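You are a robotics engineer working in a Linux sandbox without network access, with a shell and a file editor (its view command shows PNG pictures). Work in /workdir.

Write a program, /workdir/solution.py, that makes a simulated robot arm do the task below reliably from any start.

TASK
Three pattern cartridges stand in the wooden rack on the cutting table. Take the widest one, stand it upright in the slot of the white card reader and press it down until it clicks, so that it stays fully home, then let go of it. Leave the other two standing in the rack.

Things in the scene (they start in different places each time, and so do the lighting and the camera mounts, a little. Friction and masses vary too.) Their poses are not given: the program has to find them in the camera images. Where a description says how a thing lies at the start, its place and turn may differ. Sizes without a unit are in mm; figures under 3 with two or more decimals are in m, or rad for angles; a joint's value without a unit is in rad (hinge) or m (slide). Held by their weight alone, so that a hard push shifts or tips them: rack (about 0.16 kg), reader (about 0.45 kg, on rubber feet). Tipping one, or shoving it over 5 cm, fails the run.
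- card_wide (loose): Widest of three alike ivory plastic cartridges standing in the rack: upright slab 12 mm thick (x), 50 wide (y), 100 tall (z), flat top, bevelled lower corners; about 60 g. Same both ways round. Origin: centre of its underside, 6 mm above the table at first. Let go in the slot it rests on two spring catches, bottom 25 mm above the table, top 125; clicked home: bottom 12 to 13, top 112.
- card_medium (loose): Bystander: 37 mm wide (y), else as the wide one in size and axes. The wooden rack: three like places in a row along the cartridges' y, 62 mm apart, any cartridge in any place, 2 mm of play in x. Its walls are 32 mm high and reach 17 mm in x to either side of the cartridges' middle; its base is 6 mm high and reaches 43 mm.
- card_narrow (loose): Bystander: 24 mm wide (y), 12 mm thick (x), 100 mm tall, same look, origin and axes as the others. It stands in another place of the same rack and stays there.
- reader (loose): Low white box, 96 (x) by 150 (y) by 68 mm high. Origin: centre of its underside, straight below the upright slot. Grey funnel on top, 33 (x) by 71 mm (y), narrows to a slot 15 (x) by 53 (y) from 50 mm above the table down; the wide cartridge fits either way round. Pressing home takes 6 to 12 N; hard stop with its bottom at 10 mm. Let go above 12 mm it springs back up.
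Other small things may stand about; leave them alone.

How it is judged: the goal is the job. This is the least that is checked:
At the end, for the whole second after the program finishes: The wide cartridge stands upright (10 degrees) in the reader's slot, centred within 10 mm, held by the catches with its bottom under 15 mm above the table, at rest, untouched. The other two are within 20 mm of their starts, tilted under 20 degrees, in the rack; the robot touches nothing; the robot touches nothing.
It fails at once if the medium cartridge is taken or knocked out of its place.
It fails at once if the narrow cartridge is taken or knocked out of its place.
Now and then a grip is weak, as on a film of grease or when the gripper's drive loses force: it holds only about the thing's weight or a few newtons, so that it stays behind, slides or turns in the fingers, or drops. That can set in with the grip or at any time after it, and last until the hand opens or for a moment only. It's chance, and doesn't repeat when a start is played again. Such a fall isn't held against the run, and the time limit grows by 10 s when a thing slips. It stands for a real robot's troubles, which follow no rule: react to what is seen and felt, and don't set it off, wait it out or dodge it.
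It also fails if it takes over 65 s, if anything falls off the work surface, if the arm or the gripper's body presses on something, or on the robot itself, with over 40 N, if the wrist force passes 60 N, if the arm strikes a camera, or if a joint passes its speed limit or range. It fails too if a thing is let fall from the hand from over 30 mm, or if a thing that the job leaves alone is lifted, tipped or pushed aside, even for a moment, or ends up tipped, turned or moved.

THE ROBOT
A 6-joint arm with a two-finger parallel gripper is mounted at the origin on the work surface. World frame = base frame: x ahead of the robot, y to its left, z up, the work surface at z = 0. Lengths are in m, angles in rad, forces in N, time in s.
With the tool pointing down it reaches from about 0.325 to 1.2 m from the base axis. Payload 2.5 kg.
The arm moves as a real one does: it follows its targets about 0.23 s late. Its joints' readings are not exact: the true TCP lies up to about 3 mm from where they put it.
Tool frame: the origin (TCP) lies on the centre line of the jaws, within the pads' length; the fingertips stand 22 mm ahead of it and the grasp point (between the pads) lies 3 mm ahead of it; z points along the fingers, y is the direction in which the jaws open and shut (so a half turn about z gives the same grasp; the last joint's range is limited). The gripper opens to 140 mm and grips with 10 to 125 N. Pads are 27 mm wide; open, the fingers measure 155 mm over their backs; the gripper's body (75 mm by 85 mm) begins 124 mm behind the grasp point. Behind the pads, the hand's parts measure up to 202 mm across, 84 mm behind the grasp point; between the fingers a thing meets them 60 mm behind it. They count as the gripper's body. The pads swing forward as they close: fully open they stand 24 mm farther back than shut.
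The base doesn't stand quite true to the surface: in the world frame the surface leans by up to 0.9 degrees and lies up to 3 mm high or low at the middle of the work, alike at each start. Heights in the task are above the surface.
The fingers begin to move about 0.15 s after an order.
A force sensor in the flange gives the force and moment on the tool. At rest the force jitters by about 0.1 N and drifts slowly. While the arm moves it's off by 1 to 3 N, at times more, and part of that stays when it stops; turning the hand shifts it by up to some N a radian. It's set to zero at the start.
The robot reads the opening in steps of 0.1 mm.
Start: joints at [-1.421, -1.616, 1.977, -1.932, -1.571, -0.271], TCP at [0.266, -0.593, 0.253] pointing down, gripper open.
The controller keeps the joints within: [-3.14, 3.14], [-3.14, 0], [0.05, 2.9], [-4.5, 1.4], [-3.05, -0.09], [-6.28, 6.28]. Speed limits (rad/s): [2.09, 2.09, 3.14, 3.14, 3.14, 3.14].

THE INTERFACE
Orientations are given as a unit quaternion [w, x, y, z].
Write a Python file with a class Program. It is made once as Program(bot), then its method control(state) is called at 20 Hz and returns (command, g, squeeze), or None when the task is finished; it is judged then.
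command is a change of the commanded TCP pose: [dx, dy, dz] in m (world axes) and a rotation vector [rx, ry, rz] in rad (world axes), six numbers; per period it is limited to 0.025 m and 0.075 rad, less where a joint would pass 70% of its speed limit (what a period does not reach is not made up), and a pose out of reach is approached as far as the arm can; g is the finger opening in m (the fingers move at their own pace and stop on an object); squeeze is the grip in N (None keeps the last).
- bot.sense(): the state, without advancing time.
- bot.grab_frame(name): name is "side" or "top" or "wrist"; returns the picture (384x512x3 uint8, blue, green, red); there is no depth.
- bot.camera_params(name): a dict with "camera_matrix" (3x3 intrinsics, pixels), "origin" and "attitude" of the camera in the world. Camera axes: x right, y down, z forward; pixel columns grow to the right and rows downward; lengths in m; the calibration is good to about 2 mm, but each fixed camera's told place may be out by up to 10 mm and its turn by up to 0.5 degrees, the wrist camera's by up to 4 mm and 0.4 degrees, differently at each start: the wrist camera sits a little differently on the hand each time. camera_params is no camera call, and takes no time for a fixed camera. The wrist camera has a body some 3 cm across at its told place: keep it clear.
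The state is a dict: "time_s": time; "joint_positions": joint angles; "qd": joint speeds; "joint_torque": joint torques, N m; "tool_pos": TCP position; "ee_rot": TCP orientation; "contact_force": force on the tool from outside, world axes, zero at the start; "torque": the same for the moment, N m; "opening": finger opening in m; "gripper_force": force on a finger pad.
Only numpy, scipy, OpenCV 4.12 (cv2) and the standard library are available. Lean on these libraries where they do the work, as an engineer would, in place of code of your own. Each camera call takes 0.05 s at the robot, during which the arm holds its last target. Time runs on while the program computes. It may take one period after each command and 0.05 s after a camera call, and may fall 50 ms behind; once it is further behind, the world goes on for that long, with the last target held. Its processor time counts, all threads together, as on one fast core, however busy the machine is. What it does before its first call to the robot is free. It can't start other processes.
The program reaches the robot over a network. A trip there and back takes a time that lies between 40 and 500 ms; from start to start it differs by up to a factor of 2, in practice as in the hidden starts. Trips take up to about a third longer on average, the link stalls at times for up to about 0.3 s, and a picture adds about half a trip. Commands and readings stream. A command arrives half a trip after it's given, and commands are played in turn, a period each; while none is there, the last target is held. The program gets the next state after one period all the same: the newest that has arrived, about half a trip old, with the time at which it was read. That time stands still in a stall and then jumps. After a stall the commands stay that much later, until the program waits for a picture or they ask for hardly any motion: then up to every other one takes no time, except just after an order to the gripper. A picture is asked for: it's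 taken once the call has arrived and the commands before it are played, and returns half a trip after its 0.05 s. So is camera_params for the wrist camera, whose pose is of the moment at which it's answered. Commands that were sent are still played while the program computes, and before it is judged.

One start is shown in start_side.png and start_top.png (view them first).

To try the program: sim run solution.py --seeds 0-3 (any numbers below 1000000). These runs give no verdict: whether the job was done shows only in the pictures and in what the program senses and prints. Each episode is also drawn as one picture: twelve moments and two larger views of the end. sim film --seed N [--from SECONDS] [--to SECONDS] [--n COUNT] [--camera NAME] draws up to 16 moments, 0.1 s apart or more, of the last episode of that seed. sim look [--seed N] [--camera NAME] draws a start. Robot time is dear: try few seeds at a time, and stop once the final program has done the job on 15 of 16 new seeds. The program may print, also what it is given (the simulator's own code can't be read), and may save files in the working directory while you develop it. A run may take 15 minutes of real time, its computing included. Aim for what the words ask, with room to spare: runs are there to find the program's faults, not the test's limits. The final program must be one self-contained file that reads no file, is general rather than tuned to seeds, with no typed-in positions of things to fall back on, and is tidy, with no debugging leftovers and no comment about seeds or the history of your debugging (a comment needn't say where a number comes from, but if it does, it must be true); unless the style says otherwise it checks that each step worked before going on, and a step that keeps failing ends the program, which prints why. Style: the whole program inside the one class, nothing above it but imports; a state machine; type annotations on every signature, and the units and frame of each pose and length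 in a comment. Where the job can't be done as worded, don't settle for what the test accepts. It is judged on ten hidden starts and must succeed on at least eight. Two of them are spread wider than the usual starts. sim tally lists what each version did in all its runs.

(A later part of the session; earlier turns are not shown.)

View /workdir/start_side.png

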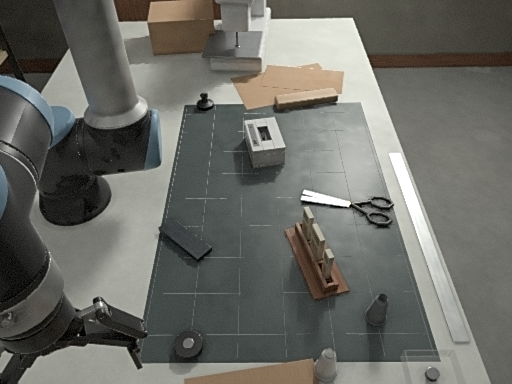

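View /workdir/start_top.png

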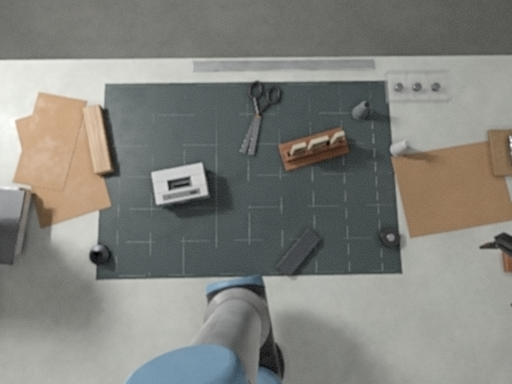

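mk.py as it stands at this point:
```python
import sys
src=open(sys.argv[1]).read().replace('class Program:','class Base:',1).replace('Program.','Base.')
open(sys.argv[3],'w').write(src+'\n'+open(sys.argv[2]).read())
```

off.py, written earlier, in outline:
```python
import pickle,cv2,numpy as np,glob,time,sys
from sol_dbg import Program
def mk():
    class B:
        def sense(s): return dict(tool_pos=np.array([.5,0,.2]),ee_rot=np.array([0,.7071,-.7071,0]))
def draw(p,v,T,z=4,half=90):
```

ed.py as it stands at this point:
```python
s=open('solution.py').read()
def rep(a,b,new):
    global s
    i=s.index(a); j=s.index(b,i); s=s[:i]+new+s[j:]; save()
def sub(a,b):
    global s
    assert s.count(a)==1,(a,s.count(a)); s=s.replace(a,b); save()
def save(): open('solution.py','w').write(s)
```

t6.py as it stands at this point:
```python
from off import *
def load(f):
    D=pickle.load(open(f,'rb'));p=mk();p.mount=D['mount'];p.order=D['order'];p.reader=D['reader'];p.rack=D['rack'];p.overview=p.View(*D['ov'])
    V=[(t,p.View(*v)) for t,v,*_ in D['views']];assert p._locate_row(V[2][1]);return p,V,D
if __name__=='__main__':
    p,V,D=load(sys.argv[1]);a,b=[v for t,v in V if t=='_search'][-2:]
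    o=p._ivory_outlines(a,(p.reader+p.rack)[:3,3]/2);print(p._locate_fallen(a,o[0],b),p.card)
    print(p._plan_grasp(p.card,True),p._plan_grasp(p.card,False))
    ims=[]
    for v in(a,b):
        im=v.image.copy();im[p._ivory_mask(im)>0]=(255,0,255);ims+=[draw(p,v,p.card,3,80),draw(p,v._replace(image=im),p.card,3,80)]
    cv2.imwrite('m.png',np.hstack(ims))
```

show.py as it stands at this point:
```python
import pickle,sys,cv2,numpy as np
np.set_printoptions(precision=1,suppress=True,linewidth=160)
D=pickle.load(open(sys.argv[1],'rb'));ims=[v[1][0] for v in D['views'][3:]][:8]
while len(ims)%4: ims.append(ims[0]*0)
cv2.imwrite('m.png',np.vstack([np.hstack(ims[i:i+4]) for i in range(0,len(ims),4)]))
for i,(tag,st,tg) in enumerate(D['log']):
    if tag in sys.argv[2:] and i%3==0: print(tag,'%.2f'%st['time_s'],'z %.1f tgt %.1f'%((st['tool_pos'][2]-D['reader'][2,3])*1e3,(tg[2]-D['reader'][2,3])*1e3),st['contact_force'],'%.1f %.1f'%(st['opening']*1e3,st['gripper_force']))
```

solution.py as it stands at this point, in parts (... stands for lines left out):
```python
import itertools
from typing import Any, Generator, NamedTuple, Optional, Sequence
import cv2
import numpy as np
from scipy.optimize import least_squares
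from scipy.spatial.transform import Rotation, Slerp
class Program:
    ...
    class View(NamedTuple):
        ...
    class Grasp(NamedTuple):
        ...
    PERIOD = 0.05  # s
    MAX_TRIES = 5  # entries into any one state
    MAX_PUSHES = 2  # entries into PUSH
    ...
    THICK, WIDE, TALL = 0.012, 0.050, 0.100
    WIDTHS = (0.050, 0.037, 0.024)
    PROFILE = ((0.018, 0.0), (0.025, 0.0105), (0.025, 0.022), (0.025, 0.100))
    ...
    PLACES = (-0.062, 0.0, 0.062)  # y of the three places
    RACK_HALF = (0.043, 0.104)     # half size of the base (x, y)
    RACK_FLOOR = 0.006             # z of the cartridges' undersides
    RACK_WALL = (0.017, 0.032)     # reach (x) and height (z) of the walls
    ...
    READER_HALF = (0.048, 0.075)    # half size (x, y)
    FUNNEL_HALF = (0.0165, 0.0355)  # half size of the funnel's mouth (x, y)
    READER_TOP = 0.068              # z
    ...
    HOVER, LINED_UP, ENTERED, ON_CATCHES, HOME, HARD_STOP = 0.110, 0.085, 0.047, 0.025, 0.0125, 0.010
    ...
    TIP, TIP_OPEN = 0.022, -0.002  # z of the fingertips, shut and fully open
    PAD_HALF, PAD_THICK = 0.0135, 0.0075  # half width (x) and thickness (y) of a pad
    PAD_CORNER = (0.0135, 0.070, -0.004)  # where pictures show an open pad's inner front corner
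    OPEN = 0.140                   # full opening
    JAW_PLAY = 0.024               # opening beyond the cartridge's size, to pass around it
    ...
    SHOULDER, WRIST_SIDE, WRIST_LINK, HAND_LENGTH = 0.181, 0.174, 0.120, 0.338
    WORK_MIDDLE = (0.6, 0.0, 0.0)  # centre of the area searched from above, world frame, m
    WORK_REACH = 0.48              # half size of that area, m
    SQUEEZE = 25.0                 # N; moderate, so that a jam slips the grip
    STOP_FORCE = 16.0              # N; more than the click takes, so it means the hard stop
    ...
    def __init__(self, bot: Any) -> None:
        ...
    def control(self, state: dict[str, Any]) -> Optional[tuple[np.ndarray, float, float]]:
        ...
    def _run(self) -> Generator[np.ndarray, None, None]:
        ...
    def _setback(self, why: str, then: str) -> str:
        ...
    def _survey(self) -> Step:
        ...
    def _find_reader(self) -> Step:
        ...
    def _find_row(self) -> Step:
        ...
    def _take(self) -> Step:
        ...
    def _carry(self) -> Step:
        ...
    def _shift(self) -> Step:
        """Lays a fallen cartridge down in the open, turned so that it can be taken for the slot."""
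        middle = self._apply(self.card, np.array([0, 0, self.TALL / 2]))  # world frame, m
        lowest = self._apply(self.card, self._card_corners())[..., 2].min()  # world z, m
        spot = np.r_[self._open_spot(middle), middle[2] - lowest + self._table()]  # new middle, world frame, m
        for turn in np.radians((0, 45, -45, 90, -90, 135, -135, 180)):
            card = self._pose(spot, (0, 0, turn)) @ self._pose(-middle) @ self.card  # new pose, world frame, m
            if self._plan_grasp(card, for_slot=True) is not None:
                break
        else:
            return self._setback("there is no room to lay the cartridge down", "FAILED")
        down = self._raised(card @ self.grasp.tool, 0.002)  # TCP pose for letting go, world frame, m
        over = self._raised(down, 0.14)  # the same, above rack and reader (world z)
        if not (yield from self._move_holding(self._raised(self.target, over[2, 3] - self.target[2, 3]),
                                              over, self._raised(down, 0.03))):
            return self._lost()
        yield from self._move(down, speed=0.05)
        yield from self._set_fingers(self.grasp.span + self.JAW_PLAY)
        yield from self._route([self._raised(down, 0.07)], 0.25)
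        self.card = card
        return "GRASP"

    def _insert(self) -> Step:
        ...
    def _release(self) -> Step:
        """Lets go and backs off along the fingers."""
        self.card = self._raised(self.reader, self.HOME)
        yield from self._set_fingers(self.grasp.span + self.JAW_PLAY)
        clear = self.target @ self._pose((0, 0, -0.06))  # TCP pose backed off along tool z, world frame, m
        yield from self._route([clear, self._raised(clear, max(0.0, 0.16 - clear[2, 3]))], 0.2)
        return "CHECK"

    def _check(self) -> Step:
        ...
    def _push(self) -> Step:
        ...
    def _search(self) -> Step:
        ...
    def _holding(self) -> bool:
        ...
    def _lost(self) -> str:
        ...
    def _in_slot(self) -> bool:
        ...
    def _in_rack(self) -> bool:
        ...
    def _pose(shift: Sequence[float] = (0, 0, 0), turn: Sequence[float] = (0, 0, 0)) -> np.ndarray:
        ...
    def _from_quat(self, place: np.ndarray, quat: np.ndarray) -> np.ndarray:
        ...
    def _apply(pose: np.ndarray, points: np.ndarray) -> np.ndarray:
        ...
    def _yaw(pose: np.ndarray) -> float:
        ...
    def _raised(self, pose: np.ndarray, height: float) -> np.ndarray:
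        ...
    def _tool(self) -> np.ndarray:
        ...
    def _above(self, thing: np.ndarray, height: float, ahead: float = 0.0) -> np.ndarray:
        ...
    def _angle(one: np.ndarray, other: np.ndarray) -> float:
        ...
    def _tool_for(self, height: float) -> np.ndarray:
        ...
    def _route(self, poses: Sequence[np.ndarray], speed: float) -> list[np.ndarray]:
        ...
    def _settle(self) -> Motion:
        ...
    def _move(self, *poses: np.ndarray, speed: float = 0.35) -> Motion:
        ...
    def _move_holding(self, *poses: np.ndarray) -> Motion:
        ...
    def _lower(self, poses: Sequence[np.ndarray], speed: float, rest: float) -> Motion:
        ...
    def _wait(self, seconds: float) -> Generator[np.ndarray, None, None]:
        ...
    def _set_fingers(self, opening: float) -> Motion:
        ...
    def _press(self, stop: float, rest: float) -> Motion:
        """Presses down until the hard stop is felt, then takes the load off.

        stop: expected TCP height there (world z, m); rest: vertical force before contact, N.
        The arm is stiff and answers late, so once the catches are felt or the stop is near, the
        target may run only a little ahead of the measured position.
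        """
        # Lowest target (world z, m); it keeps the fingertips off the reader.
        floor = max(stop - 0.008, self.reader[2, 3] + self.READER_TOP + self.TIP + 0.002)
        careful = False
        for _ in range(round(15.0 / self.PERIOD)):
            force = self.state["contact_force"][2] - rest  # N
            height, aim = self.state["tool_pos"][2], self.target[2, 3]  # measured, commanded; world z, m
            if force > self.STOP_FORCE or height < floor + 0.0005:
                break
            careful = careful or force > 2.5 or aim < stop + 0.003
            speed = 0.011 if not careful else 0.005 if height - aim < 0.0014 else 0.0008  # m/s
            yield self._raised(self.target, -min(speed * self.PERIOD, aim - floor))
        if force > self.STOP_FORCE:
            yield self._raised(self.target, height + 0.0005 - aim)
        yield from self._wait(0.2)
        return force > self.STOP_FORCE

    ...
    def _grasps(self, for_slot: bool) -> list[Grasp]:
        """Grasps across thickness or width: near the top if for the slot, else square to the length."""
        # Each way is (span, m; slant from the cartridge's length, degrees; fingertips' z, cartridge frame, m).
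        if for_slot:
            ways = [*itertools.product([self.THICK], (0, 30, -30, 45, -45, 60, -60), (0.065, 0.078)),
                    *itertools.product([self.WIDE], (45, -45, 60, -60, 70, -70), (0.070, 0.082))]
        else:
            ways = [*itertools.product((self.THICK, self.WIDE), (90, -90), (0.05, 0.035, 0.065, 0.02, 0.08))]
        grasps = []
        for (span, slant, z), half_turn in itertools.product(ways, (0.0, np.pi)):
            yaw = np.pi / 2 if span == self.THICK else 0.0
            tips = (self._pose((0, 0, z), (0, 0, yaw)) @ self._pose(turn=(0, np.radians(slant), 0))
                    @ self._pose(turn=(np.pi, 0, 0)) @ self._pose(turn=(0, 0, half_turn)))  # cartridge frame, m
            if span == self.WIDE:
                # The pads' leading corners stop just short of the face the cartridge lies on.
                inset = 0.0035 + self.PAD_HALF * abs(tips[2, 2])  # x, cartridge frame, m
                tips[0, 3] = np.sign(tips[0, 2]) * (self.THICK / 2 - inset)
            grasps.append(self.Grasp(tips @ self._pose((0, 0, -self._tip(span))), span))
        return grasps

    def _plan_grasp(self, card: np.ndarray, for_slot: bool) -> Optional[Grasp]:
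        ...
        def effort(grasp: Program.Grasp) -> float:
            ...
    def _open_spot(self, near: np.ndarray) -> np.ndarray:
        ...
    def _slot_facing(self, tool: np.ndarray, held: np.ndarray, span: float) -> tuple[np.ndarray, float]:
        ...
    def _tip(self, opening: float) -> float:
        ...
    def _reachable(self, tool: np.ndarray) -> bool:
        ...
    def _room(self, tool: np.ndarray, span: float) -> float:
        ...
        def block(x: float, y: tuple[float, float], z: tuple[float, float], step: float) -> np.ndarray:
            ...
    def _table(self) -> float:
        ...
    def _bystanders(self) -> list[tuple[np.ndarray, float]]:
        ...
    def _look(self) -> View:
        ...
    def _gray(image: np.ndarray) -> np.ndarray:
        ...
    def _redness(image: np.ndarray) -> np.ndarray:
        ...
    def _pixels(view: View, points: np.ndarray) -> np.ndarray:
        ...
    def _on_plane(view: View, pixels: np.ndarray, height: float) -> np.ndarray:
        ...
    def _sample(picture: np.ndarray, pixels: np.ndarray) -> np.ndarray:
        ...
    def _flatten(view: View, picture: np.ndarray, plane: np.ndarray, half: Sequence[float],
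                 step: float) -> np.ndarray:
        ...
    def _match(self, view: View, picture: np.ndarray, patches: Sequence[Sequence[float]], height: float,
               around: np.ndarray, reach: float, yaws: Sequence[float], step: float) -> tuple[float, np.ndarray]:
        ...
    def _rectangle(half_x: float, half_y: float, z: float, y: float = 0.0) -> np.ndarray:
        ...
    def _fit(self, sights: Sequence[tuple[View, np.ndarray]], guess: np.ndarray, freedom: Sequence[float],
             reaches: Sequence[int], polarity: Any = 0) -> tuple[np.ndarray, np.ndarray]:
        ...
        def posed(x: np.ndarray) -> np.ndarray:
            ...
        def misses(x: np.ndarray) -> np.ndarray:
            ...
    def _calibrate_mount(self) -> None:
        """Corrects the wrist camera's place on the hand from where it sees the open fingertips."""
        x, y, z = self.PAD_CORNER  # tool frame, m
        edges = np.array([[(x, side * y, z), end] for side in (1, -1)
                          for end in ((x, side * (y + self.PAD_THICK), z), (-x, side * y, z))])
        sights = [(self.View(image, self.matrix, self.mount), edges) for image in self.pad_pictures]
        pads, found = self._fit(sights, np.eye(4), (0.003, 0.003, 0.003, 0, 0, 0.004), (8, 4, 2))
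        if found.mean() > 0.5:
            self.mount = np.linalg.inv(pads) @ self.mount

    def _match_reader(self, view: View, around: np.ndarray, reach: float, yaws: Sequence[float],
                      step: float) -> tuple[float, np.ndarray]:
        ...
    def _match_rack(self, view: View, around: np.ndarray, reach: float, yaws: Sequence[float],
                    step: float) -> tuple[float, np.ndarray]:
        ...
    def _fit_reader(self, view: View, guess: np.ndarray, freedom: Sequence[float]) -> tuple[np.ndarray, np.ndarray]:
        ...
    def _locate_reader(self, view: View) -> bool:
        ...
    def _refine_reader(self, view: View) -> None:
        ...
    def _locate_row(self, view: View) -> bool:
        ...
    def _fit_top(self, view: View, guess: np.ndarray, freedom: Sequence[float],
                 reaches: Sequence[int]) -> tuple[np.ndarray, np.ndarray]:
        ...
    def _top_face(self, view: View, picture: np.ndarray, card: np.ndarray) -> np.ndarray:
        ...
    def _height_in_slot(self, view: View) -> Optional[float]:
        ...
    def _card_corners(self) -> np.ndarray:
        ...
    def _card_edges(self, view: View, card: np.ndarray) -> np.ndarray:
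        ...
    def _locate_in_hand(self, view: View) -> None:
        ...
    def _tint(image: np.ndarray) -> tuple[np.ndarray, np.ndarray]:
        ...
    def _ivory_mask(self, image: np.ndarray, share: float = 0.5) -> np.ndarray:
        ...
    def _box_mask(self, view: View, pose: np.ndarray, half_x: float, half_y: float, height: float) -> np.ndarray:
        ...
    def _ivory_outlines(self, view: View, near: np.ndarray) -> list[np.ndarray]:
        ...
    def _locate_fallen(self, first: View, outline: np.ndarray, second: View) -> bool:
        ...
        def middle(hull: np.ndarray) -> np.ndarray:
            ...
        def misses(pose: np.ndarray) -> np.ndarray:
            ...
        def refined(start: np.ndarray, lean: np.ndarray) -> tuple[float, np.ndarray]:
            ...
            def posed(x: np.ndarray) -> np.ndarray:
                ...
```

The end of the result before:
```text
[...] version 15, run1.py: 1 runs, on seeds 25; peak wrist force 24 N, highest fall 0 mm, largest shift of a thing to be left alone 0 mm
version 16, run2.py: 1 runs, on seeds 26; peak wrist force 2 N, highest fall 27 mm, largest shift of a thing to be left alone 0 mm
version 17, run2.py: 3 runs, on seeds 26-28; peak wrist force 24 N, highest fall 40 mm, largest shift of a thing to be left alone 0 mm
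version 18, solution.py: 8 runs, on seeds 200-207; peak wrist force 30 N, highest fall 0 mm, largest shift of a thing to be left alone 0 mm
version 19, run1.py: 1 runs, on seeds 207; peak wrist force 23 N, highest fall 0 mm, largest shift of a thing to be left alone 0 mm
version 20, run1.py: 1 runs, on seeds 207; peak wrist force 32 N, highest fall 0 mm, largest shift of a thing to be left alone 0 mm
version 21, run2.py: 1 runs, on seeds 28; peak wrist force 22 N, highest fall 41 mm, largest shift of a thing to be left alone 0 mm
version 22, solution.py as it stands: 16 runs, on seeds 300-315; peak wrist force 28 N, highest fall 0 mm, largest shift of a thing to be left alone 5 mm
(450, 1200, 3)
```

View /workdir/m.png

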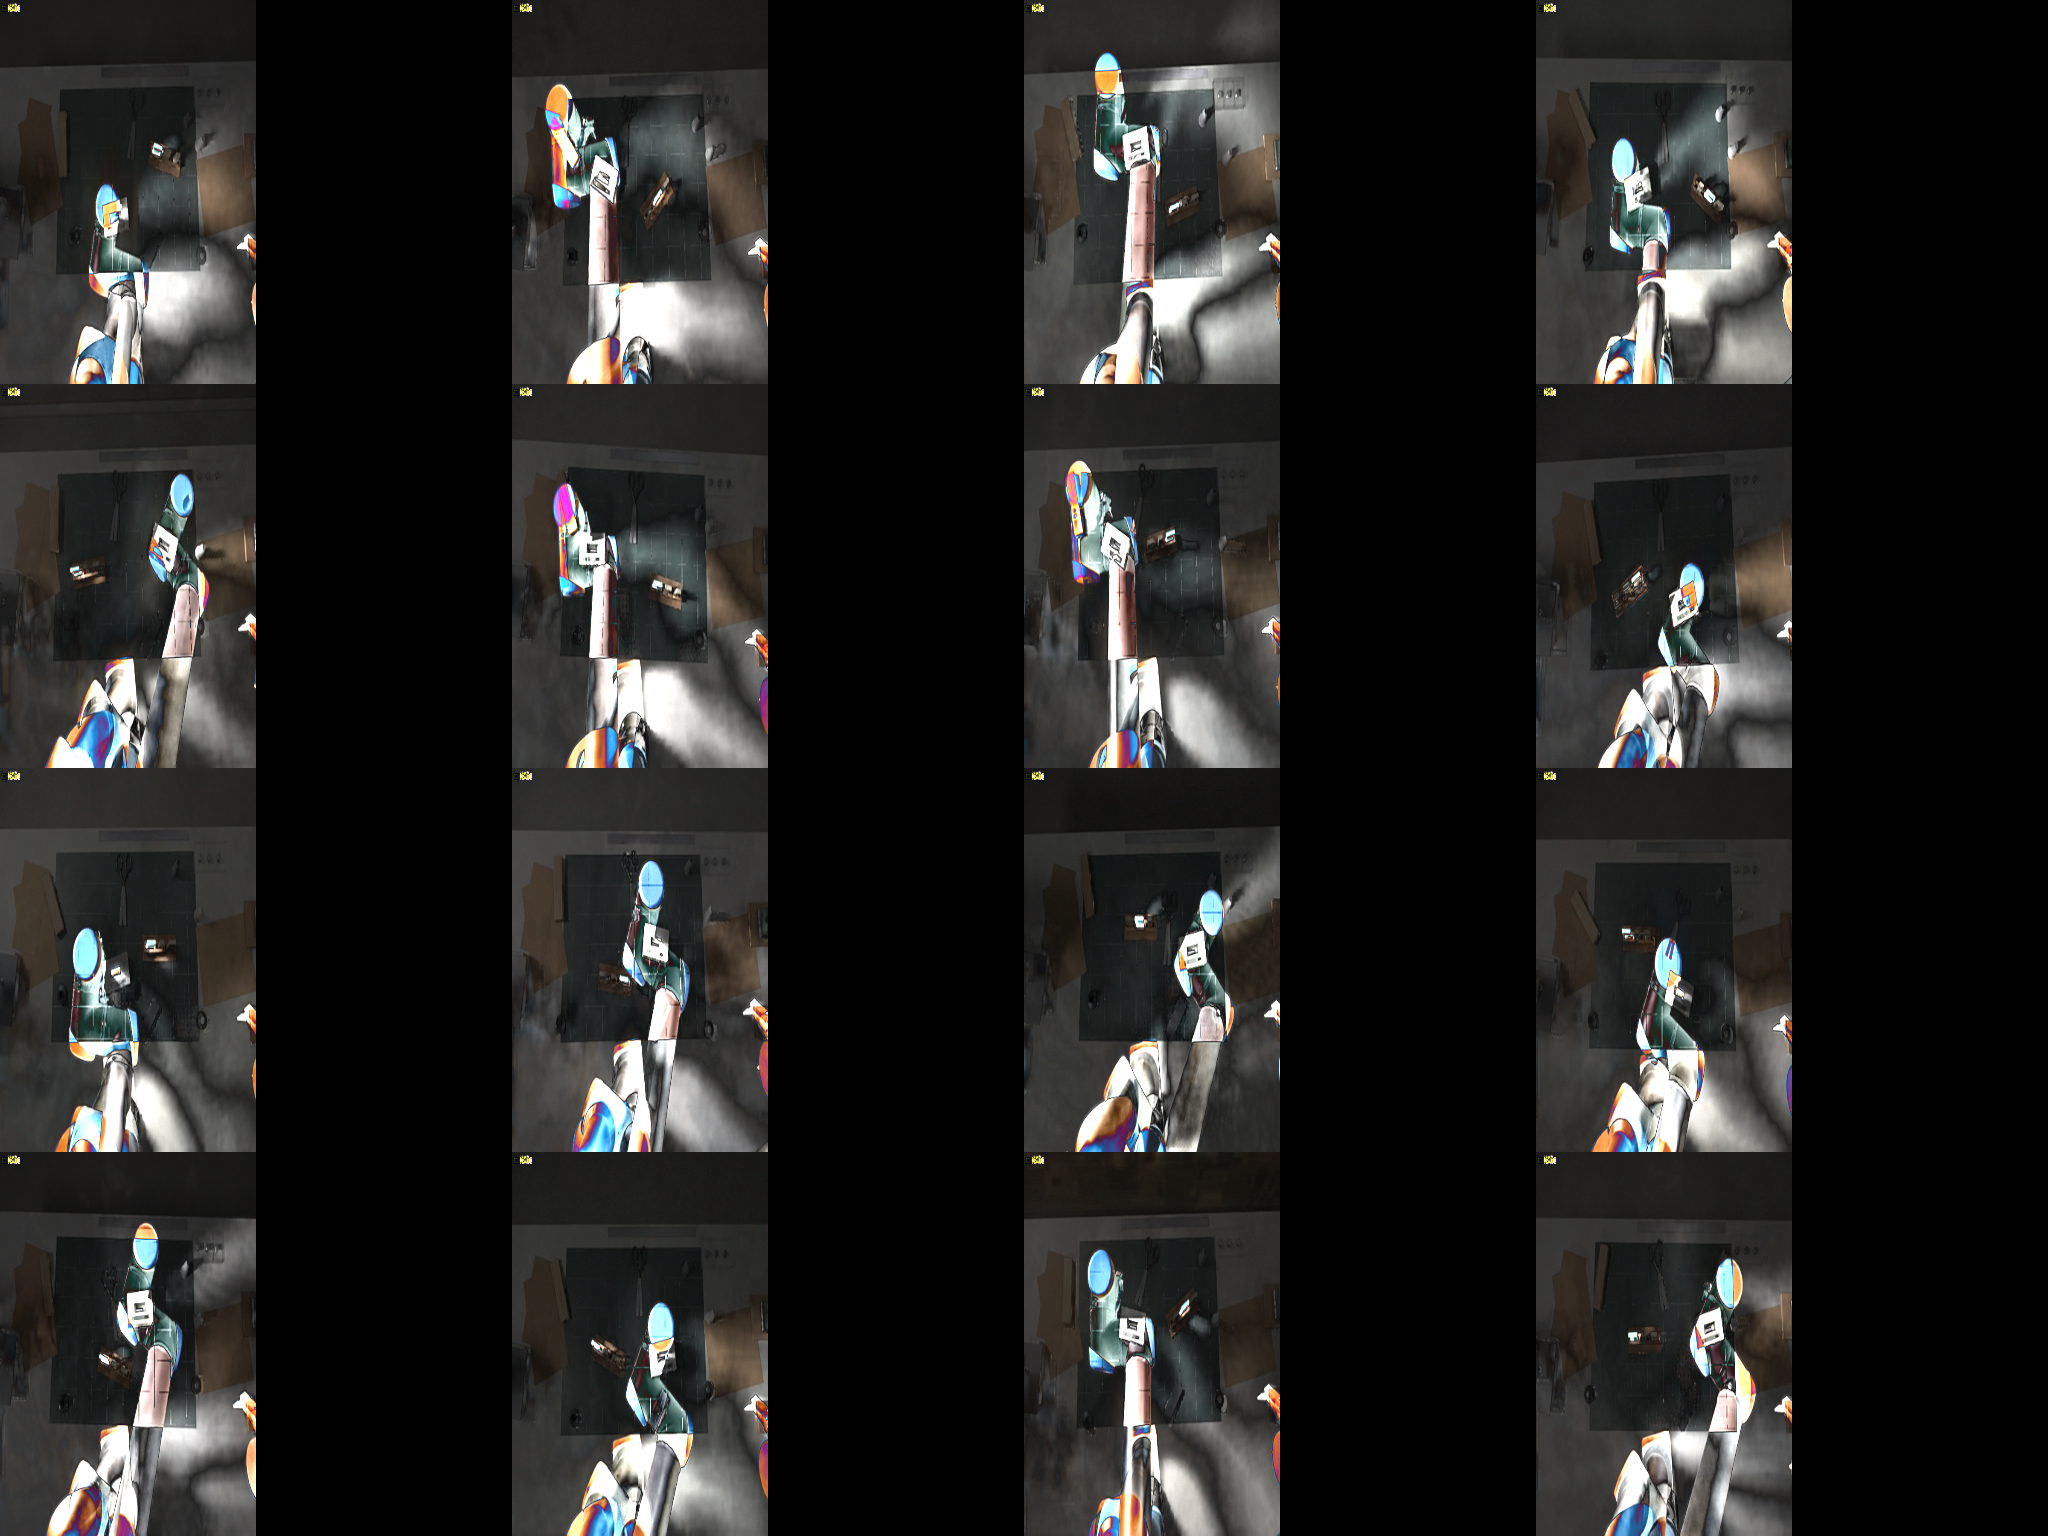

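```bash
cd /workdir; python3 mk.py solution.py dev.py run1.py; sim run run1.py --seeds 307 | grep -v 'drawn\|printed'; f=$(ls -t d/r_* | head -1); cat > t12.py <<'E'
from off import *
def pads(p,ims,M,reaches=(8,4,2)):
    x,y,z=p.PAD_CORNER
    E=np.array([[(x,s*y,z),e] for s in(1,-1) for e in((x,s*(y+.0075),z),(-x,s*y,z))])
    return (E,)+p._fit([(p.View(i,K,M),E) for i in ims],np.eye(4),(.003,.003,.003,0,0,.004),reaches)
for f in sorted(glob.glob('d/r_*')):
    D=pickle.load(open(f,'rb'));p=mk();V=D['views'];K=V[0][1][1];M=np.linalg.inv(V[0][4])@V[0][1][2]
    E,T,q=pads(p,[v[1][0] for v in V[:2]],M);print(f,T[:3,3]*1e3,q)
    if f==sys.argv[1]:
        o=[]
        for v in V[:2]:
            im=cv2.resize(v[1][0],None,fx=4,fy=4,interpolation=cv2.INTER_CUBIC)
            for TT,c in((T,(0,0,255)),(np.eye(4),(0,255,0))):
              for a,b in (p._pixels(p.View(0,K,M),p._apply(TT,E))+.5)*4-.5: cv2.line(im,a.astype(int).tolist(),b.astype(int).tolist(),c,1)
            o.append(im[750:1200,300:1850])
        cv2.imwrite('m.png',np.vstack(o))
E
python3 t12.py $f
```

View /workdir/m.png

```text
seed 307: ran (55.28 s, 0.65 s of it while the program computed)
  peaks (forces smoothed over 0.04 s; joint_speed as a share of its limit): {'wrist_N': 28.55, 'joint_speed': 0.39}
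     refine [ 0.1 -0.  -0.1]
     press True stop err -0.4 peak [ 6.2  6.  24.3]
     height None
    29.5 s: the cartridge is not in the slot; next: SEARCH
     height None
     fallen False [ 434.6 -121.5    4.1] up in card frame [0. 0. 1.]
     height None
     fallen False [ 434.6 -121.5    4.1] up in card frame [0. 0. 1.]
     height None
     fallen False [ 434.6 -121.5    4.1] up in card frame [0. 0. 1.]
     height None
     fallen False [ 434.6 -121.5    4.1] up in card frame [0. 0. 1.]
    53.4 s: the wide cartridge is nowhere to be seen; next: FAILED
    Giving up (FAILED): the wide cartridge is nowhere to be seen.
    survey@0.0 find_reader@1.1 find_row@4.2 take@6.8 carry@10.6 insert@13.1 release@23.1 check@25.8 search@29.5
    d/r_1075.pkl
1 run
d/r_1058.pkl [-0.4   1.68  0.85] [1.  1.  1.  0.8 1.  1.  1.  0.8]
d/r_1064.pkl [-1.56  2.02  0.96] [1.  1.  0.8 0.4 1.  1.  0.9 1. ]
d/r_1075.pkl [ 4.14  1.98 -5.98] [1.  1.  0.7 0.  1.  1.  0.5 0.1]
d/r_1254.pkl [ 0.78  1.02 -0.31] [1.  1.  1.  1.  1.  0.6 1.  0.1]
d/r_1432.pkl [-2.57  1.74 -0.95] [1.  1.  0.9 0.2 1.  0.4 1.  1. ]
d/r_1520.pkl [ 2.74 -0.9   2.89] [1.  1.  1.  0.9 1.  1.  0.8 1. ]
d/r_1551.pkl [ 0.15 -2.49 -1.11] [1.  1.  1.  0.4 1.  1.  1.  1. ]
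d/r_1568.pkl [1.59 0.93 4.83] [1.  1.  1.  1.  1.  1.  1.  0.6]
d/r_1629.pkl [ 1.89 -0.5   3.3 ] [1.  1.  1.  0.7 1.  0.6 1.  1. ]
d/r_1719.pkl [-3.41  0.27  0.92] [1.  1.  0.9 0.4 1.  1.  1.  0.8]
d/r_1873.pkl [-1.6   2.21 -0.74] [1.  1.  1.  0.2 1.  1.  1.  0.9]
d/r_1947.pkl [-1.44 -1.56  0.9 ] [1.  1.  0.9 1.  1.  0.9 0.9 1. ]
d/r_1994.pkl [0.83 2.16 1.58] [1.  1.  1.  0.5 1.  1.  1.  0.8]
d/r_2046.pkl [0.15 2.92 0.83] [1.  1.  1.  0.7 1.  0.2 1.  1. ]
d/r_2231.pkl [-2.19  0.73 -0.8 ] [1.  1.  0.8 0.6 1.  0.8 0.9 1. ]
d/r_2300.pkl [ 2.81 -1.51  4.03] [1.  1.  1.  0.7 0.8 1.  0.7 0.9]
d/r_2480.pkl [-0.8  -0.88  1.27] [1.  1.  0.9 0.5 1.  1.  1.  1. ]
d/r_2584.pkl [-3.62  3.27  3.92] [1.  1.  1.  0.7 0.7 1.  1.  0.4]
d/r_2606.pkl [-0.06  4.39  3.96] [1.  1.  1.  0.1 1.  1.  0.9 1. ]
d/r_2621.pkl [-1.76  2.32  4.39] [1.  1.  1.  0.9 1.  1.  0.9 0.9]
d/r_2852.pkl [-2.12 -1.49  3.08] [1.  1.  1.  0.9 1.  1.  0.9 1. ]
d/r_490.pkl [-0.55  1.73  0.71] [1.  1.  1.  0.9 1.  0.9 1.  0.3]
d/r_613.pkl [-2.67  2.39  1.4 ] [1.  1.  1.  0.8 1.  0.9 1.  0.7]
d/r_868.pkl [1.75 1.27 0.37] [1.  1.  1.  0.8 1.  1.  0.9 0.7]
```

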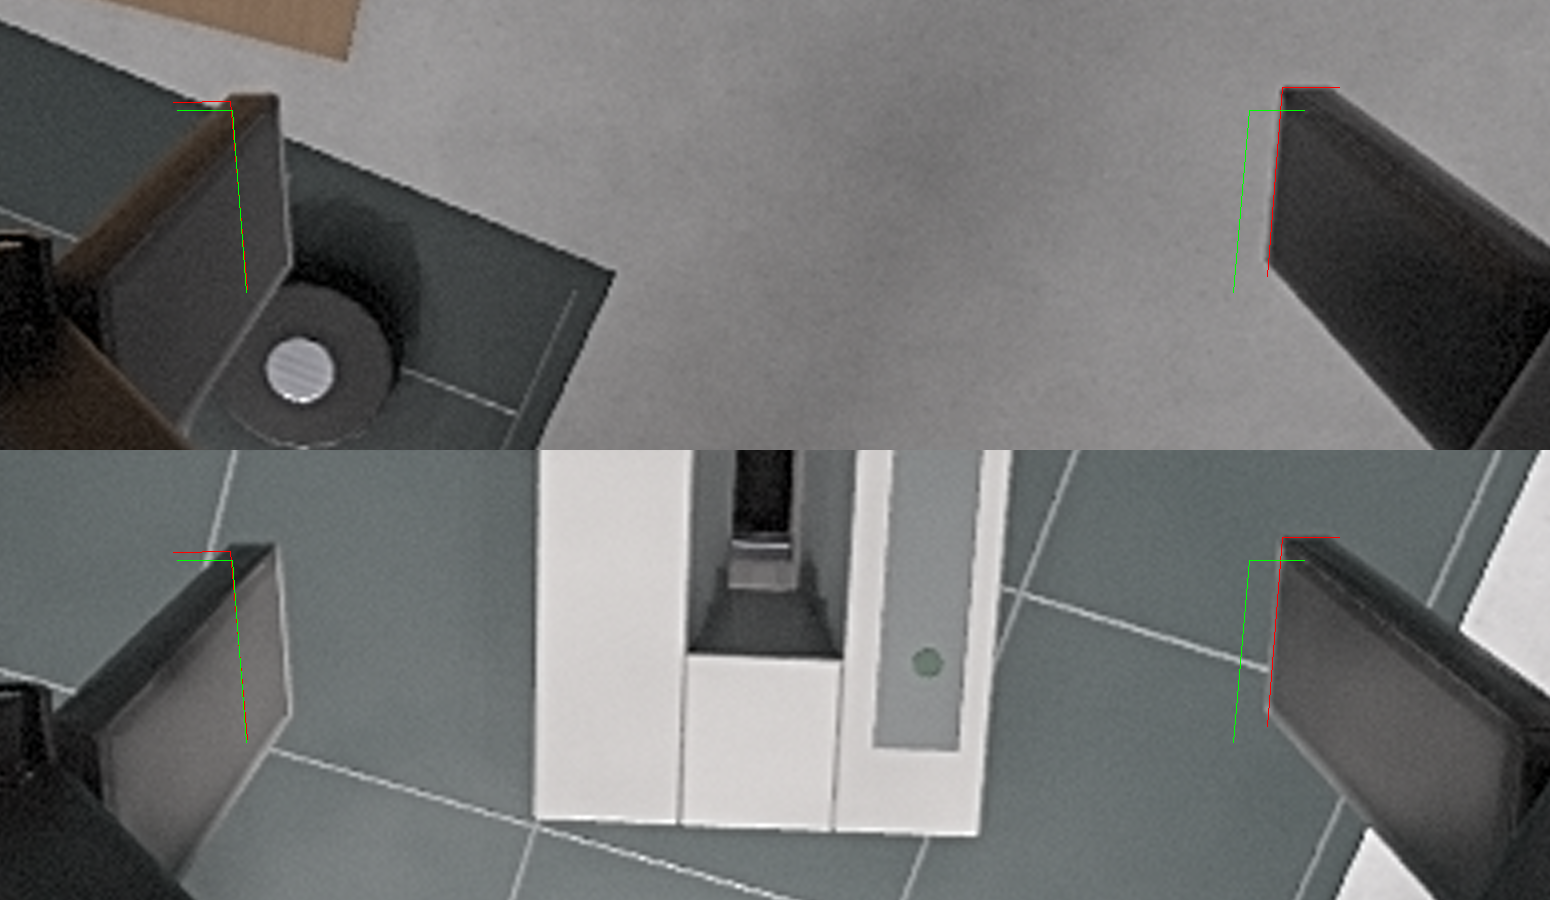

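```bash
cd /workdir; python3 - <<'E'
from ed import *
sub("""        pads, found = self._fit(sights, np.eye(4), (0.003, 0.003, 0.003, 0, 0, 0.004), (8, 4, 2))
""","""        # The camera may be out by more than one fit reaches, so start from several shifts (tool frame, m).
        fits = [self._fit(sights, self._pose(shift), (0.003, 0.003, 0.003, 0, 0, 0.004), (8, 4, 2))
                for shift in itertools.product((-0.002, 0.002), (-0.005, 0.0, 0.005), (0.0,))]
        pads, found = max(fits, key=lambda fit: fit[1].mean())
""")
E
cp solution.py sol_dbg.py; cat > t13.py <<'E'
from t6 import *
rng=np.random.default_rng(0);worst=0
for f in sorted(glob.glob('d/r_*')):
    D=pickle.load(open(f,'rb'));p=mk();V=D['views'];p.matrix=V[0][1][1];M=np.linalg.inv(V[0][4])@V[0][1][2];p.pad_pictures=[v[1][0] for v in V[:2]]
    p.mount=M.copy();t=time.time();p._calibrate_mount();t=time.time()-t;M0=p.mount.copy();e=[]
    for k in range(8):
        p.mount=p._pose(rng.choice([-1,1],3)*rng.uniform([.002,.003,.002],[.005,.007,.005]))@M0;p._calibrate_mount();e.append((p.mount-M0)[:3,3]*1e3)
    print(f,(M-M0)[:3,3]*1e3,'max dev',np.abs(e).max(0),round(t,2))
p,V,D=load('d/r_1075.pkl');v=[v for t,v in V if t=='_check'][0];print(p._locate_reader(v),(p.reader-D['views'][3][2])[:3,3]*1e3)
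for h in(p.HOME,p.ON_CATCHES):
    c,q=p._fit_top(v,p._raised(p.reader,h),(0.002,0.003,0.004,0,0,0.02),(6,3,2));print(q,(np.linalg.inv(p.reader)@c)[:3,3]*1e3,p._top_face(v,p._ivory_mask(v.image),c).mean(),p.ivory,[np.median(p._top_face(v,x,c)) for x in p._tint(v.image)])
cv2.imwrite('m.png',np.hstack([cv2.resize(v.image[0:260,150:380],None,fx=3,fy=3,interpolation=cv2.INTER_CUBIC) for t,v in V[2:6]]))
E
python3 t13.py; python3 show.py d/r_1075.pkl _release _check | awk 'NR%2'
```

View /workdir/pics/look_1.png

```text
d/r_1058.pkl [-0.41  1.58  0.85] max dev [0.01 0.   0.01] 0.5
d/r_1064.pkl [-1.58  2.12  1.04] max dev [0.22 0.28 0.11] 0.36
d/r_1075.pkl [2.09 4.84 2.32] max dev [0.3  0.44 1.07] 0.63
d/r_1254.pkl [ 0.78  1.06 -0.28] max dev [0.12 0.16 0.4 ] 0.96
d/r_1432.pkl [-2.56  1.91 -0.94] max dev [0.05 0.09 0.22] 0.38
d/r_1520.pkl [ 2.75 -0.7   2.89] max dev [0.01 0.01 0.03] 0.49
d/r_1551.pkl [ 0.15 -2.58 -1.11] max dev [0.02 0.03 0.08] 0.37
d/r_1568.pkl [1.57 0.76 4.84] max dev [0.01 0.01 0.04] 0.36
d/r_1629.pkl [ 1.89 -0.58  3.28] max dev [0.02 0.01 0.05] 0.37
d/r_1719.pkl [-3.48  0.58  1.17] max dev [0.09 0.1  0.27] 0.47
d/r_1873.pkl [-1.59  2.35 -0.74] max dev [0.01 0.01 0.02] 0.42
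d/r_1947.pkl [-1.46 -1.88  0.91] max dev [0.03 0.04 0.13] 0.33
d/r_1994.pkl [0.81 2.14 1.59] max dev [0.06 0.07 0.18] 0.42
d/r_2046.pkl [0.14 2.89 0.82] max dev [0.01 0.02 0.04] 0.41
d/r_2231.pkl [-2.18  0.87 -0.8 ] max dev [0.06 0.04 0.16] 0.42
d/r_2300.pkl [ 2.79 -1.66  4.04] max dev [0.01 0.01 0.02] 0.36
d/r_2480.pkl [-0.78 -0.5   1.27] max dev [0.06 0.11 0.28] 0.36
d/r_2584.pkl [-3.62  3.32  3.91] max dev [0.27 0.19 0.19] 0.43
d/r_2606.pkl [-0.07  4.33  3.96] max dev [0.03 0.04 0.09] 0.53
d/r_2621.pkl [-1.78  2.04  4.39] max dev [0.01 0.01 0.03] 0.31
d/r_2852.pkl [-2.13 -1.72  3.08] max dev [0.01 0.01 0.02] 0.38
d/r_490.pkl [-0.59  1.65  0.78] max dev [0.02 0.02 0.05] 0.34
d/r_613.pkl [-2.7   2.03  1.41] max dev [0.16 0.09 0.52] 0.59
d/r_868.pkl [1.78 1.49 0.33] max dev [0.01 0.03 0.05] 0.27
False [ 0.06  0.   -0.11]
[0. 0. 0. 0.] [-0.5  -0.   12.23] 0.0 (0.0871850922703743, 0.3887398838996887) [np.float32(0.016993675), np.float32(0.7415035)]
[0. 0. 0. 0.] [-0.25 -1.2  24.66] 0.0 (0.0871850922703743, 0.3887398838996887) [np.float32(0.016899837), np.float32(0.73622775)]
_release 23.13 z 96.3 tgt 97.0 [-4.3  7.6 27.3] 11.3 33.1
_release 23.43 z 96.9 tgt 97.0 [1.2 0.7 4.6] 11.3 30.4
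_release 23.73 z 97.1 tgt 97.0 [ 1.7 -1.3 -0.6] 19.7 24.6
_release 24.03 z 97.1 tgt 97.0 [ 1.9 -1.3 -0.9] 19.7 24.5
_release 24.32 z 97.1 tgt 97.0 [ 2.  -0.9 -1. ] 19.7 24.5
_release 24.63 z 97.1 tgt 97.0 [ 2.2 -1.4 -0.7] 19.7 24.5
_release 24.93 z 97.1 tgt 97.0 [ 1.9 -1.2 -0.9] 19.7 24.5
_release 25.23 z 97.1 tgt 111.3 [ 1.8 -1.1 -0.8] 19.7 24.5
_release 25.52 z 97.6 tgt 159.0 [ 0.2 -0.4 -5.8] 19.7 24.0
_check 25.83 z 122.7 tgt 169.1 [-0.4  0.9 -6.6] 19.7 24.0
_check 26.13 z 159.0 tgt 174.3 [ 0.8 -0.6 -4.9] 19.7 24.1
_check 26.42 z 169.0 tgt 175.0 [ 1.5 -1.5 -6.4] 19.7 24.1
_check 26.73 z 173.8 tgt 175.0 [-0.1  0.6 -4.4] 19.7 24.0
_check 27.03 z 174.5 tgt 175.0 [ 0.4 -0.2 -5.6] 19.7 24.0
_check 27.32 z 174.6 tgt 175.0 [ 0.4 -0.4 -5.1] 19.7 24.0
_check 27.63 z 174.6 tgt 175.0 [ 0.4 -0.6 -5.3] 19.7 24.0
_check 27.93 z 174.6 tgt 175.0 [ 0.8 -0.7 -5.3] 19.7 24.0
_check 28.23 z 174.6 tgt 175.0 [ 0.5 -0.6 -5. ] 19.7 24.0
_check 28.53 z 174.6 tgt 175.0 [ 0.3 -0.6 -5.1] 19.7 24.0
_check 28.83 z 174.6 tgt 175.0 [ 0.4 -0.4 -5.2] 19.7 24.0
```

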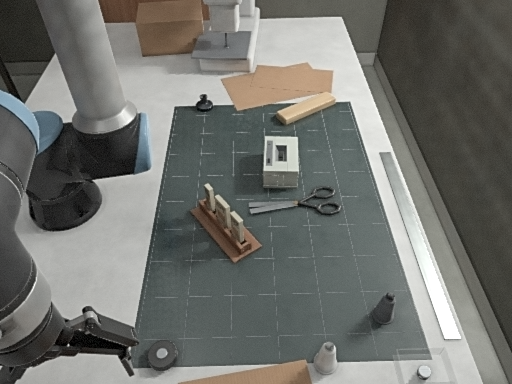

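```bash
cd /workdir; python3 - <<'E'
from ed import *
sub("(0.065, 0.078)","(0.067, 0.078)")
sub("self.READER_TOP + self.TIP + 0.002)","self.READER_TOP + self.TIP + 0.004)")
sub("it keeps the fingertips off the reader.","it keeps the fingertips out of the funnel.")
sub("""        yield from self._set_fingers(self.grasp.span + self.JAW_PLAY)
        clear =""","""        if not (yield from self._set_fingers(self.grasp.span + self.JAW_PLAY)):
            # Fingers that spread inside the funnel would lift the reader: open a crack and rise first.
            yield from self._set_fingers(self.grasp.span + 0.003)  # m
            yield from self._move(self._raised(self.target, 0.015), speed=0.05)  # world z, m
            if not (yield from self._set_fingers(self.grasp.span + self.JAW_PLAY)):
                return self._setback("the fingers do not open", "FAILED")
        clear =""")
E
awk 'length>120{print FNR": "length}' solution.py; md5sum solution.py; python3 mk.py solution.py dev.py run1.py; sim run run1.py --seeds 307 | grep -v 'drawn\|printed'; sim run solution.py --seeds 400-407 | grep -v 'drawn\|printed'; sim tally | tail -3
```

```text
b7eca3dd65583ca9ae358e76bdabed89  solution.py
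seed 307: ran (27.44 s, 0.44 s of it while the program computed)
  peaks (forces smoothed over 0.04 s; joint_speed as a share of its limit): {'wrist_N': 27.48, 'joint_speed': 0.37}
     refine [-0.   0.  -0.1]
     press True stop err -0.1 peak [ 5.2  5.7 23.5]
     height 11.5
    Done: the wide cartridge is home in the reader.
    survey@0.0 find_reader@1.2 find_row@4.3 take@7.1 carry@10.7 insert@13.2 release@22.7 check@23.9
    d/r_1075.pkl
1 run
seed 400: ran (31.87 s, 0.75 s of it while the program computed)
  peaks (forces smoothed over 0.04 s; joint_speed as a share of its limit): {'wrist_N': 26.98, 'joint_speed': 0.38}
    10.9 s: the cartridge slipped from the fingers; next: SEARCH
    Done: the wide cartridge is home in the reader.
seed 401: ran (36.23 s, 0.92 s of it while the program computed)
  peaks (forces smoothed over 0.04 s; joint_speed as a share of its limit): {'wrist_N': 21.66, 'joint_speed': 0.34}
    25.9 s: the cartridge has not clicked home yet; next: PUSH
    Done: the wide cartridge is home in the reader.
seed 402: ran (26.32 s, 0.64 s of it while the program computed)
  peaks (forces smoothed over 0.04 s; joint_speed as a share of its limit): {'wrist_N': 23.63, 'joint_speed': 0.38}
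    Done: the wide cartridge is home in the reader.
seed 403: ran (28.74 s, 0.68 s of it while the program computed)
  peaks (forces smoothed over 0.04 s; joint_speed as a share of its limit): {'wrist_N': 23.49, 'joint_speed': 0.38}
    Done: the wide cartridge is home in the reader.
seed 404: ran (27.8 s, 0.7 s of it while the program computed)
  peaks (forces smoothed over 0.04 s; joint_speed as a share of its limit): {'wrist_N': 29.03, 'joint_speed': 0.39}
    Done: the wide cartridge is home in the reader.
seed 405: ran (29.97 s, 0.76 s of it while the program computed)
  peaks (forces smoothed over 0.04 s; joint_speed as a share of its limit): {'wrist_N': 21.62, 'joint_speed': 0.34}
    Done: the wide cartridge is home in the reader.
seed 406: ran (28.0 s, 0.82 s of it while the program computed)
  peaks (forces smoothed over 0.04 s; joint_speed as a share of its limit): {'wrist_N': 28.14, 'joint_speed': 0.43}
    Done: the wide cartridge is home in the reader.
seed 407: ran (29.07 s, 0.59 s of it while the program computed)
  peaks (forces smoothed over 0.04 s; joint_speed as a share of its limit): {'wrist_N': 29.61, 'joint_speed': 0.34}
    Done: the wide cartridge is home in the reader.
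8 run
version 22, solution.py: 16 runs, on seeds 300-315; peak wrist force 28 N, highest fall 0 mm, largest shift of a thing to be left alone 5 mm
version 23, run1.py: 1 runs, on seeds 307; peak wrist force 28 N, highest fall 0 mm, largest shift of a thing to be left alone 0 mm
version 24, solution.py as it stands: 8 runs, on seeds 400-407; peak wrist force 30 N, highest fall 0 mm, largest shift of a thing to be left alone 0 mm
```

```bash
cd /workdir; sim run solution.py --seeds 408-415 | grep -v 'drawn\|printed'; sim tally | tail -8; python3 - <<'E'
import cv2,glob,numpy as np
ims=[cv2.resize(cv2.imread(sorted(glob.glob(f'pics/film_*_{s}.png'))[-1])[675:],None,fx=.55,fy=.55,interpolation=cv2.INTER_AREA) for s in range(400,416)]
ims+=[ims[0]*0]*2
cv2.imwrite('m.png',np.vstack([np.hstack(ims[i:i+3]) for i in range(0,18,3)]))
import ast
t=ast.parse(open('solution.py').read());print([type(n).__name__ for n in t.body])
print([f.name for f in ast.walk(t) if isinstance(f,ast.FunctionDef) and (f.returns is None or any(a.annotation is None and a.arg!='self' for a in f.args.args))])
E
grep -n -i 'seed\|debug\|open(' solution.py; md5sum solution.py
```

View /workdir/m.png

```text
seed 408: ran (28.52 s, 0.69 s of it while the program computed)
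  peaks (forces smoothed over 0.04 s; joint_speed as a share of its limit): {'wrist_N': 28.49, 'joint_speed': 0.36}
    Done: the wide cartridge is home in the reader.
seed 409: ran (28.0 s, 0.63 s of it while the program computed)
  peaks (forces smoothed over 0.04 s; joint_speed as a share of its limit): {'wrist_N': 26.72, 'joint_speed': 0.42}
    Done: the wide cartridge is home in the reader.
seed 410: ran (28.24 s, 0.68 s of it while the program computed)
  peaks (forces smoothed over 0.04 s; joint_speed as a share of its limit): {'wrist_N': 21.84, 'joint_speed': 0.31}
    Done: the wide cartridge is home in the reader.
seed 411: ran (37.27 s, 0.88 s of it while the program computed)
  peaks (forces smoothed over 0.04 s; joint_speed as a share of its limit): {'wrist_N': 25.51, 'joint_speed': 0.46}
    13.5 s: the cartridge slipped from the fingers; next: SEARCH
    Done: the wide cartridge is home in the reader.
seed 412: ran (27.27 s, 0.72 s of it while the program computed)
  peaks (forces smoothed over 0.04 s; joint_speed as a share of its limit): {'wrist_N': 23.24, 'joint_speed': 0.36}
    Done: the wide cartridge is home in the reader.
seed 413: ran (26.17 s, 0.67 s of it while the program computed)
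  peaks (forces smoothed over 0.04 s; joint_speed as a share of its limit): {'wrist_N': 21.39, 'joint_speed': 0.31}
    Done: the wide cartridge is home in the reader.
seed 414: ran (29.25 s, 0.72 s of it while the program computed)
  peaks (forces smoothed over 0.04 s; joint_speed as a share of its limit): {'wrist_N': 24.72, 'joint_speed': 0.34}
    Done: the wide cartridge is home in the reader.
seed 415: ran (27.13 s, 0.72 s of it while the program computed)
  peaks (forces smoothed over 0.04 s; joint_speed as a share of its limit): {'wrist_N': 27.38, 'joint_speed': 0.38}
    Done: the wide cartridge is home in the reader.
8 run
version 17, run2.py: 3 runs, on seeds 26-28; peak wrist force 24 N, highest fall 40 mm, largest shift of a thing to be left alone 0 mm
version 18, solution.py: 8 runs, on seeds 200-207; peak wrist force 30 N, highest fall 0 mm, largest shift of a thing to be left alone 0 mm
version 19, run1.py: 1 runs, on seeds 207; peak wrist force 23 N, highest fall 0 mm, largest shift of a thing to be left alone 0 mm
version 20, run1.py: 2 runs, on seeds 207,307; peak wrist force 32 N, highest fall 0 mm, largest shift of a thing to be left alone 5 mm
version 21, run2.py: 1 runs, on seeds 28; peak wrist force 22 N, highest fall 41 mm, largest shift of a thing to be left alone 0 mm
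version 22, solution.py: 16 runs, on seeds 300-315; peak wrist force 28 N, highest fall 0 mm, largest shift of a thing to be left alone 5 mm
version 23, run1.py: 1 runs, on seeds 307; peak wrist force 28 N, highest fall 0 mm, largest shift of a thing to be left alone 0 mm
version 24, solution.py as it stands: 16 runs, on seeds 400-415; peak wrist force 30 N, highest fall 0 mm, largest shift of a thing to be left alone 0 mm
['Import', 'ImportFrom', 'Import', 'Import', 'ImportFrom', 'ImportFrom', 'ClassDef']
[]
b7eca3dd65583ca9ae358e76bdabed89  solution.py
```

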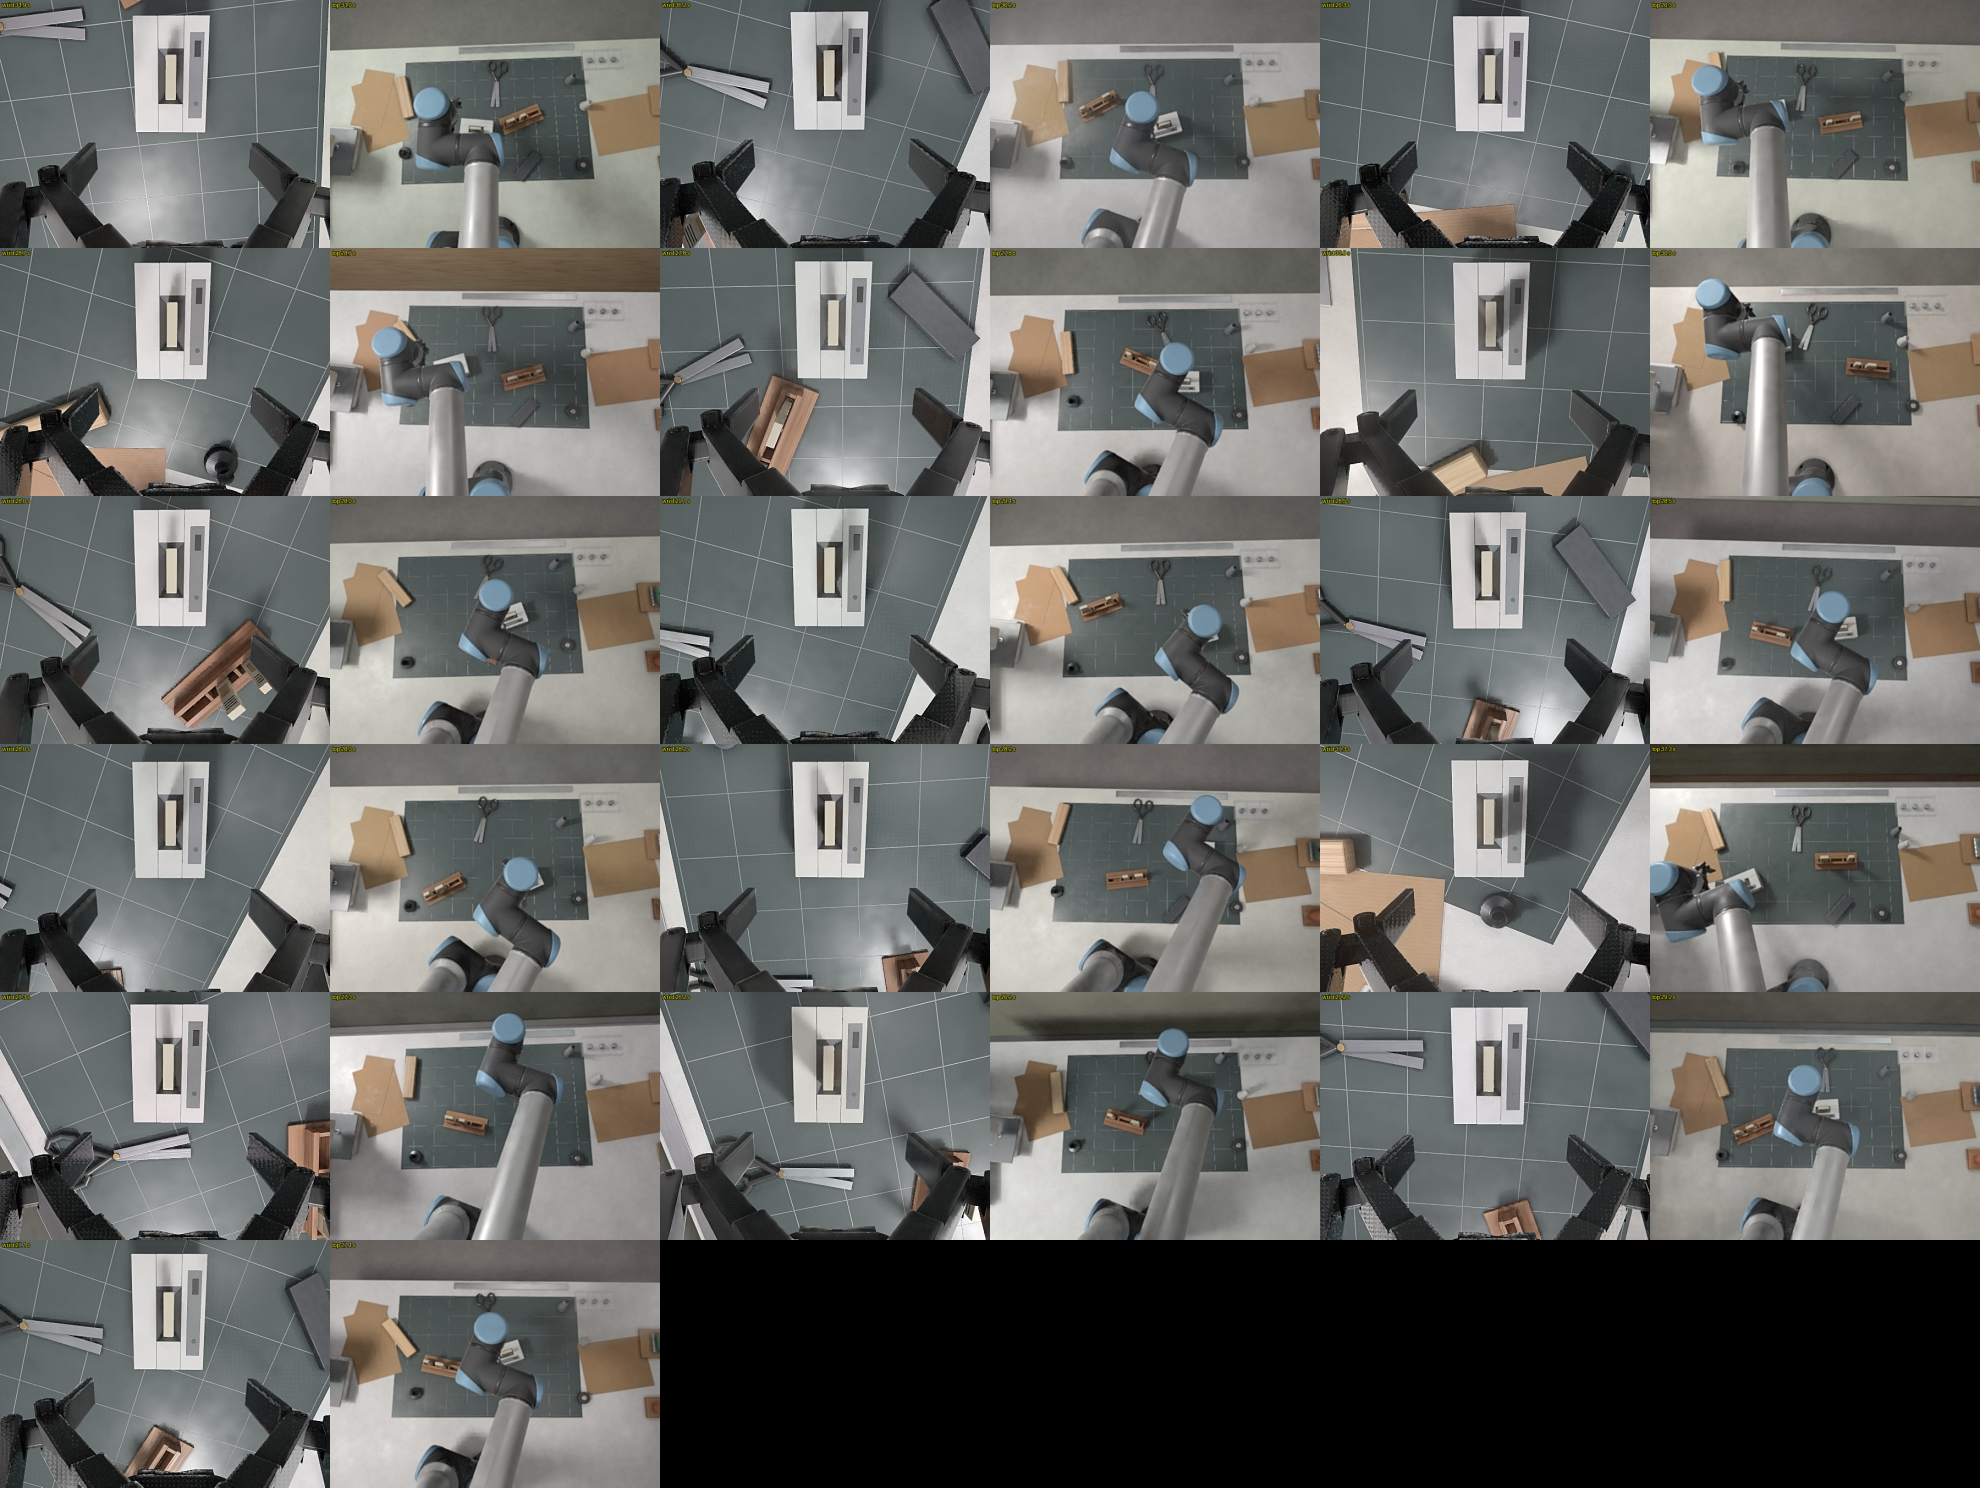

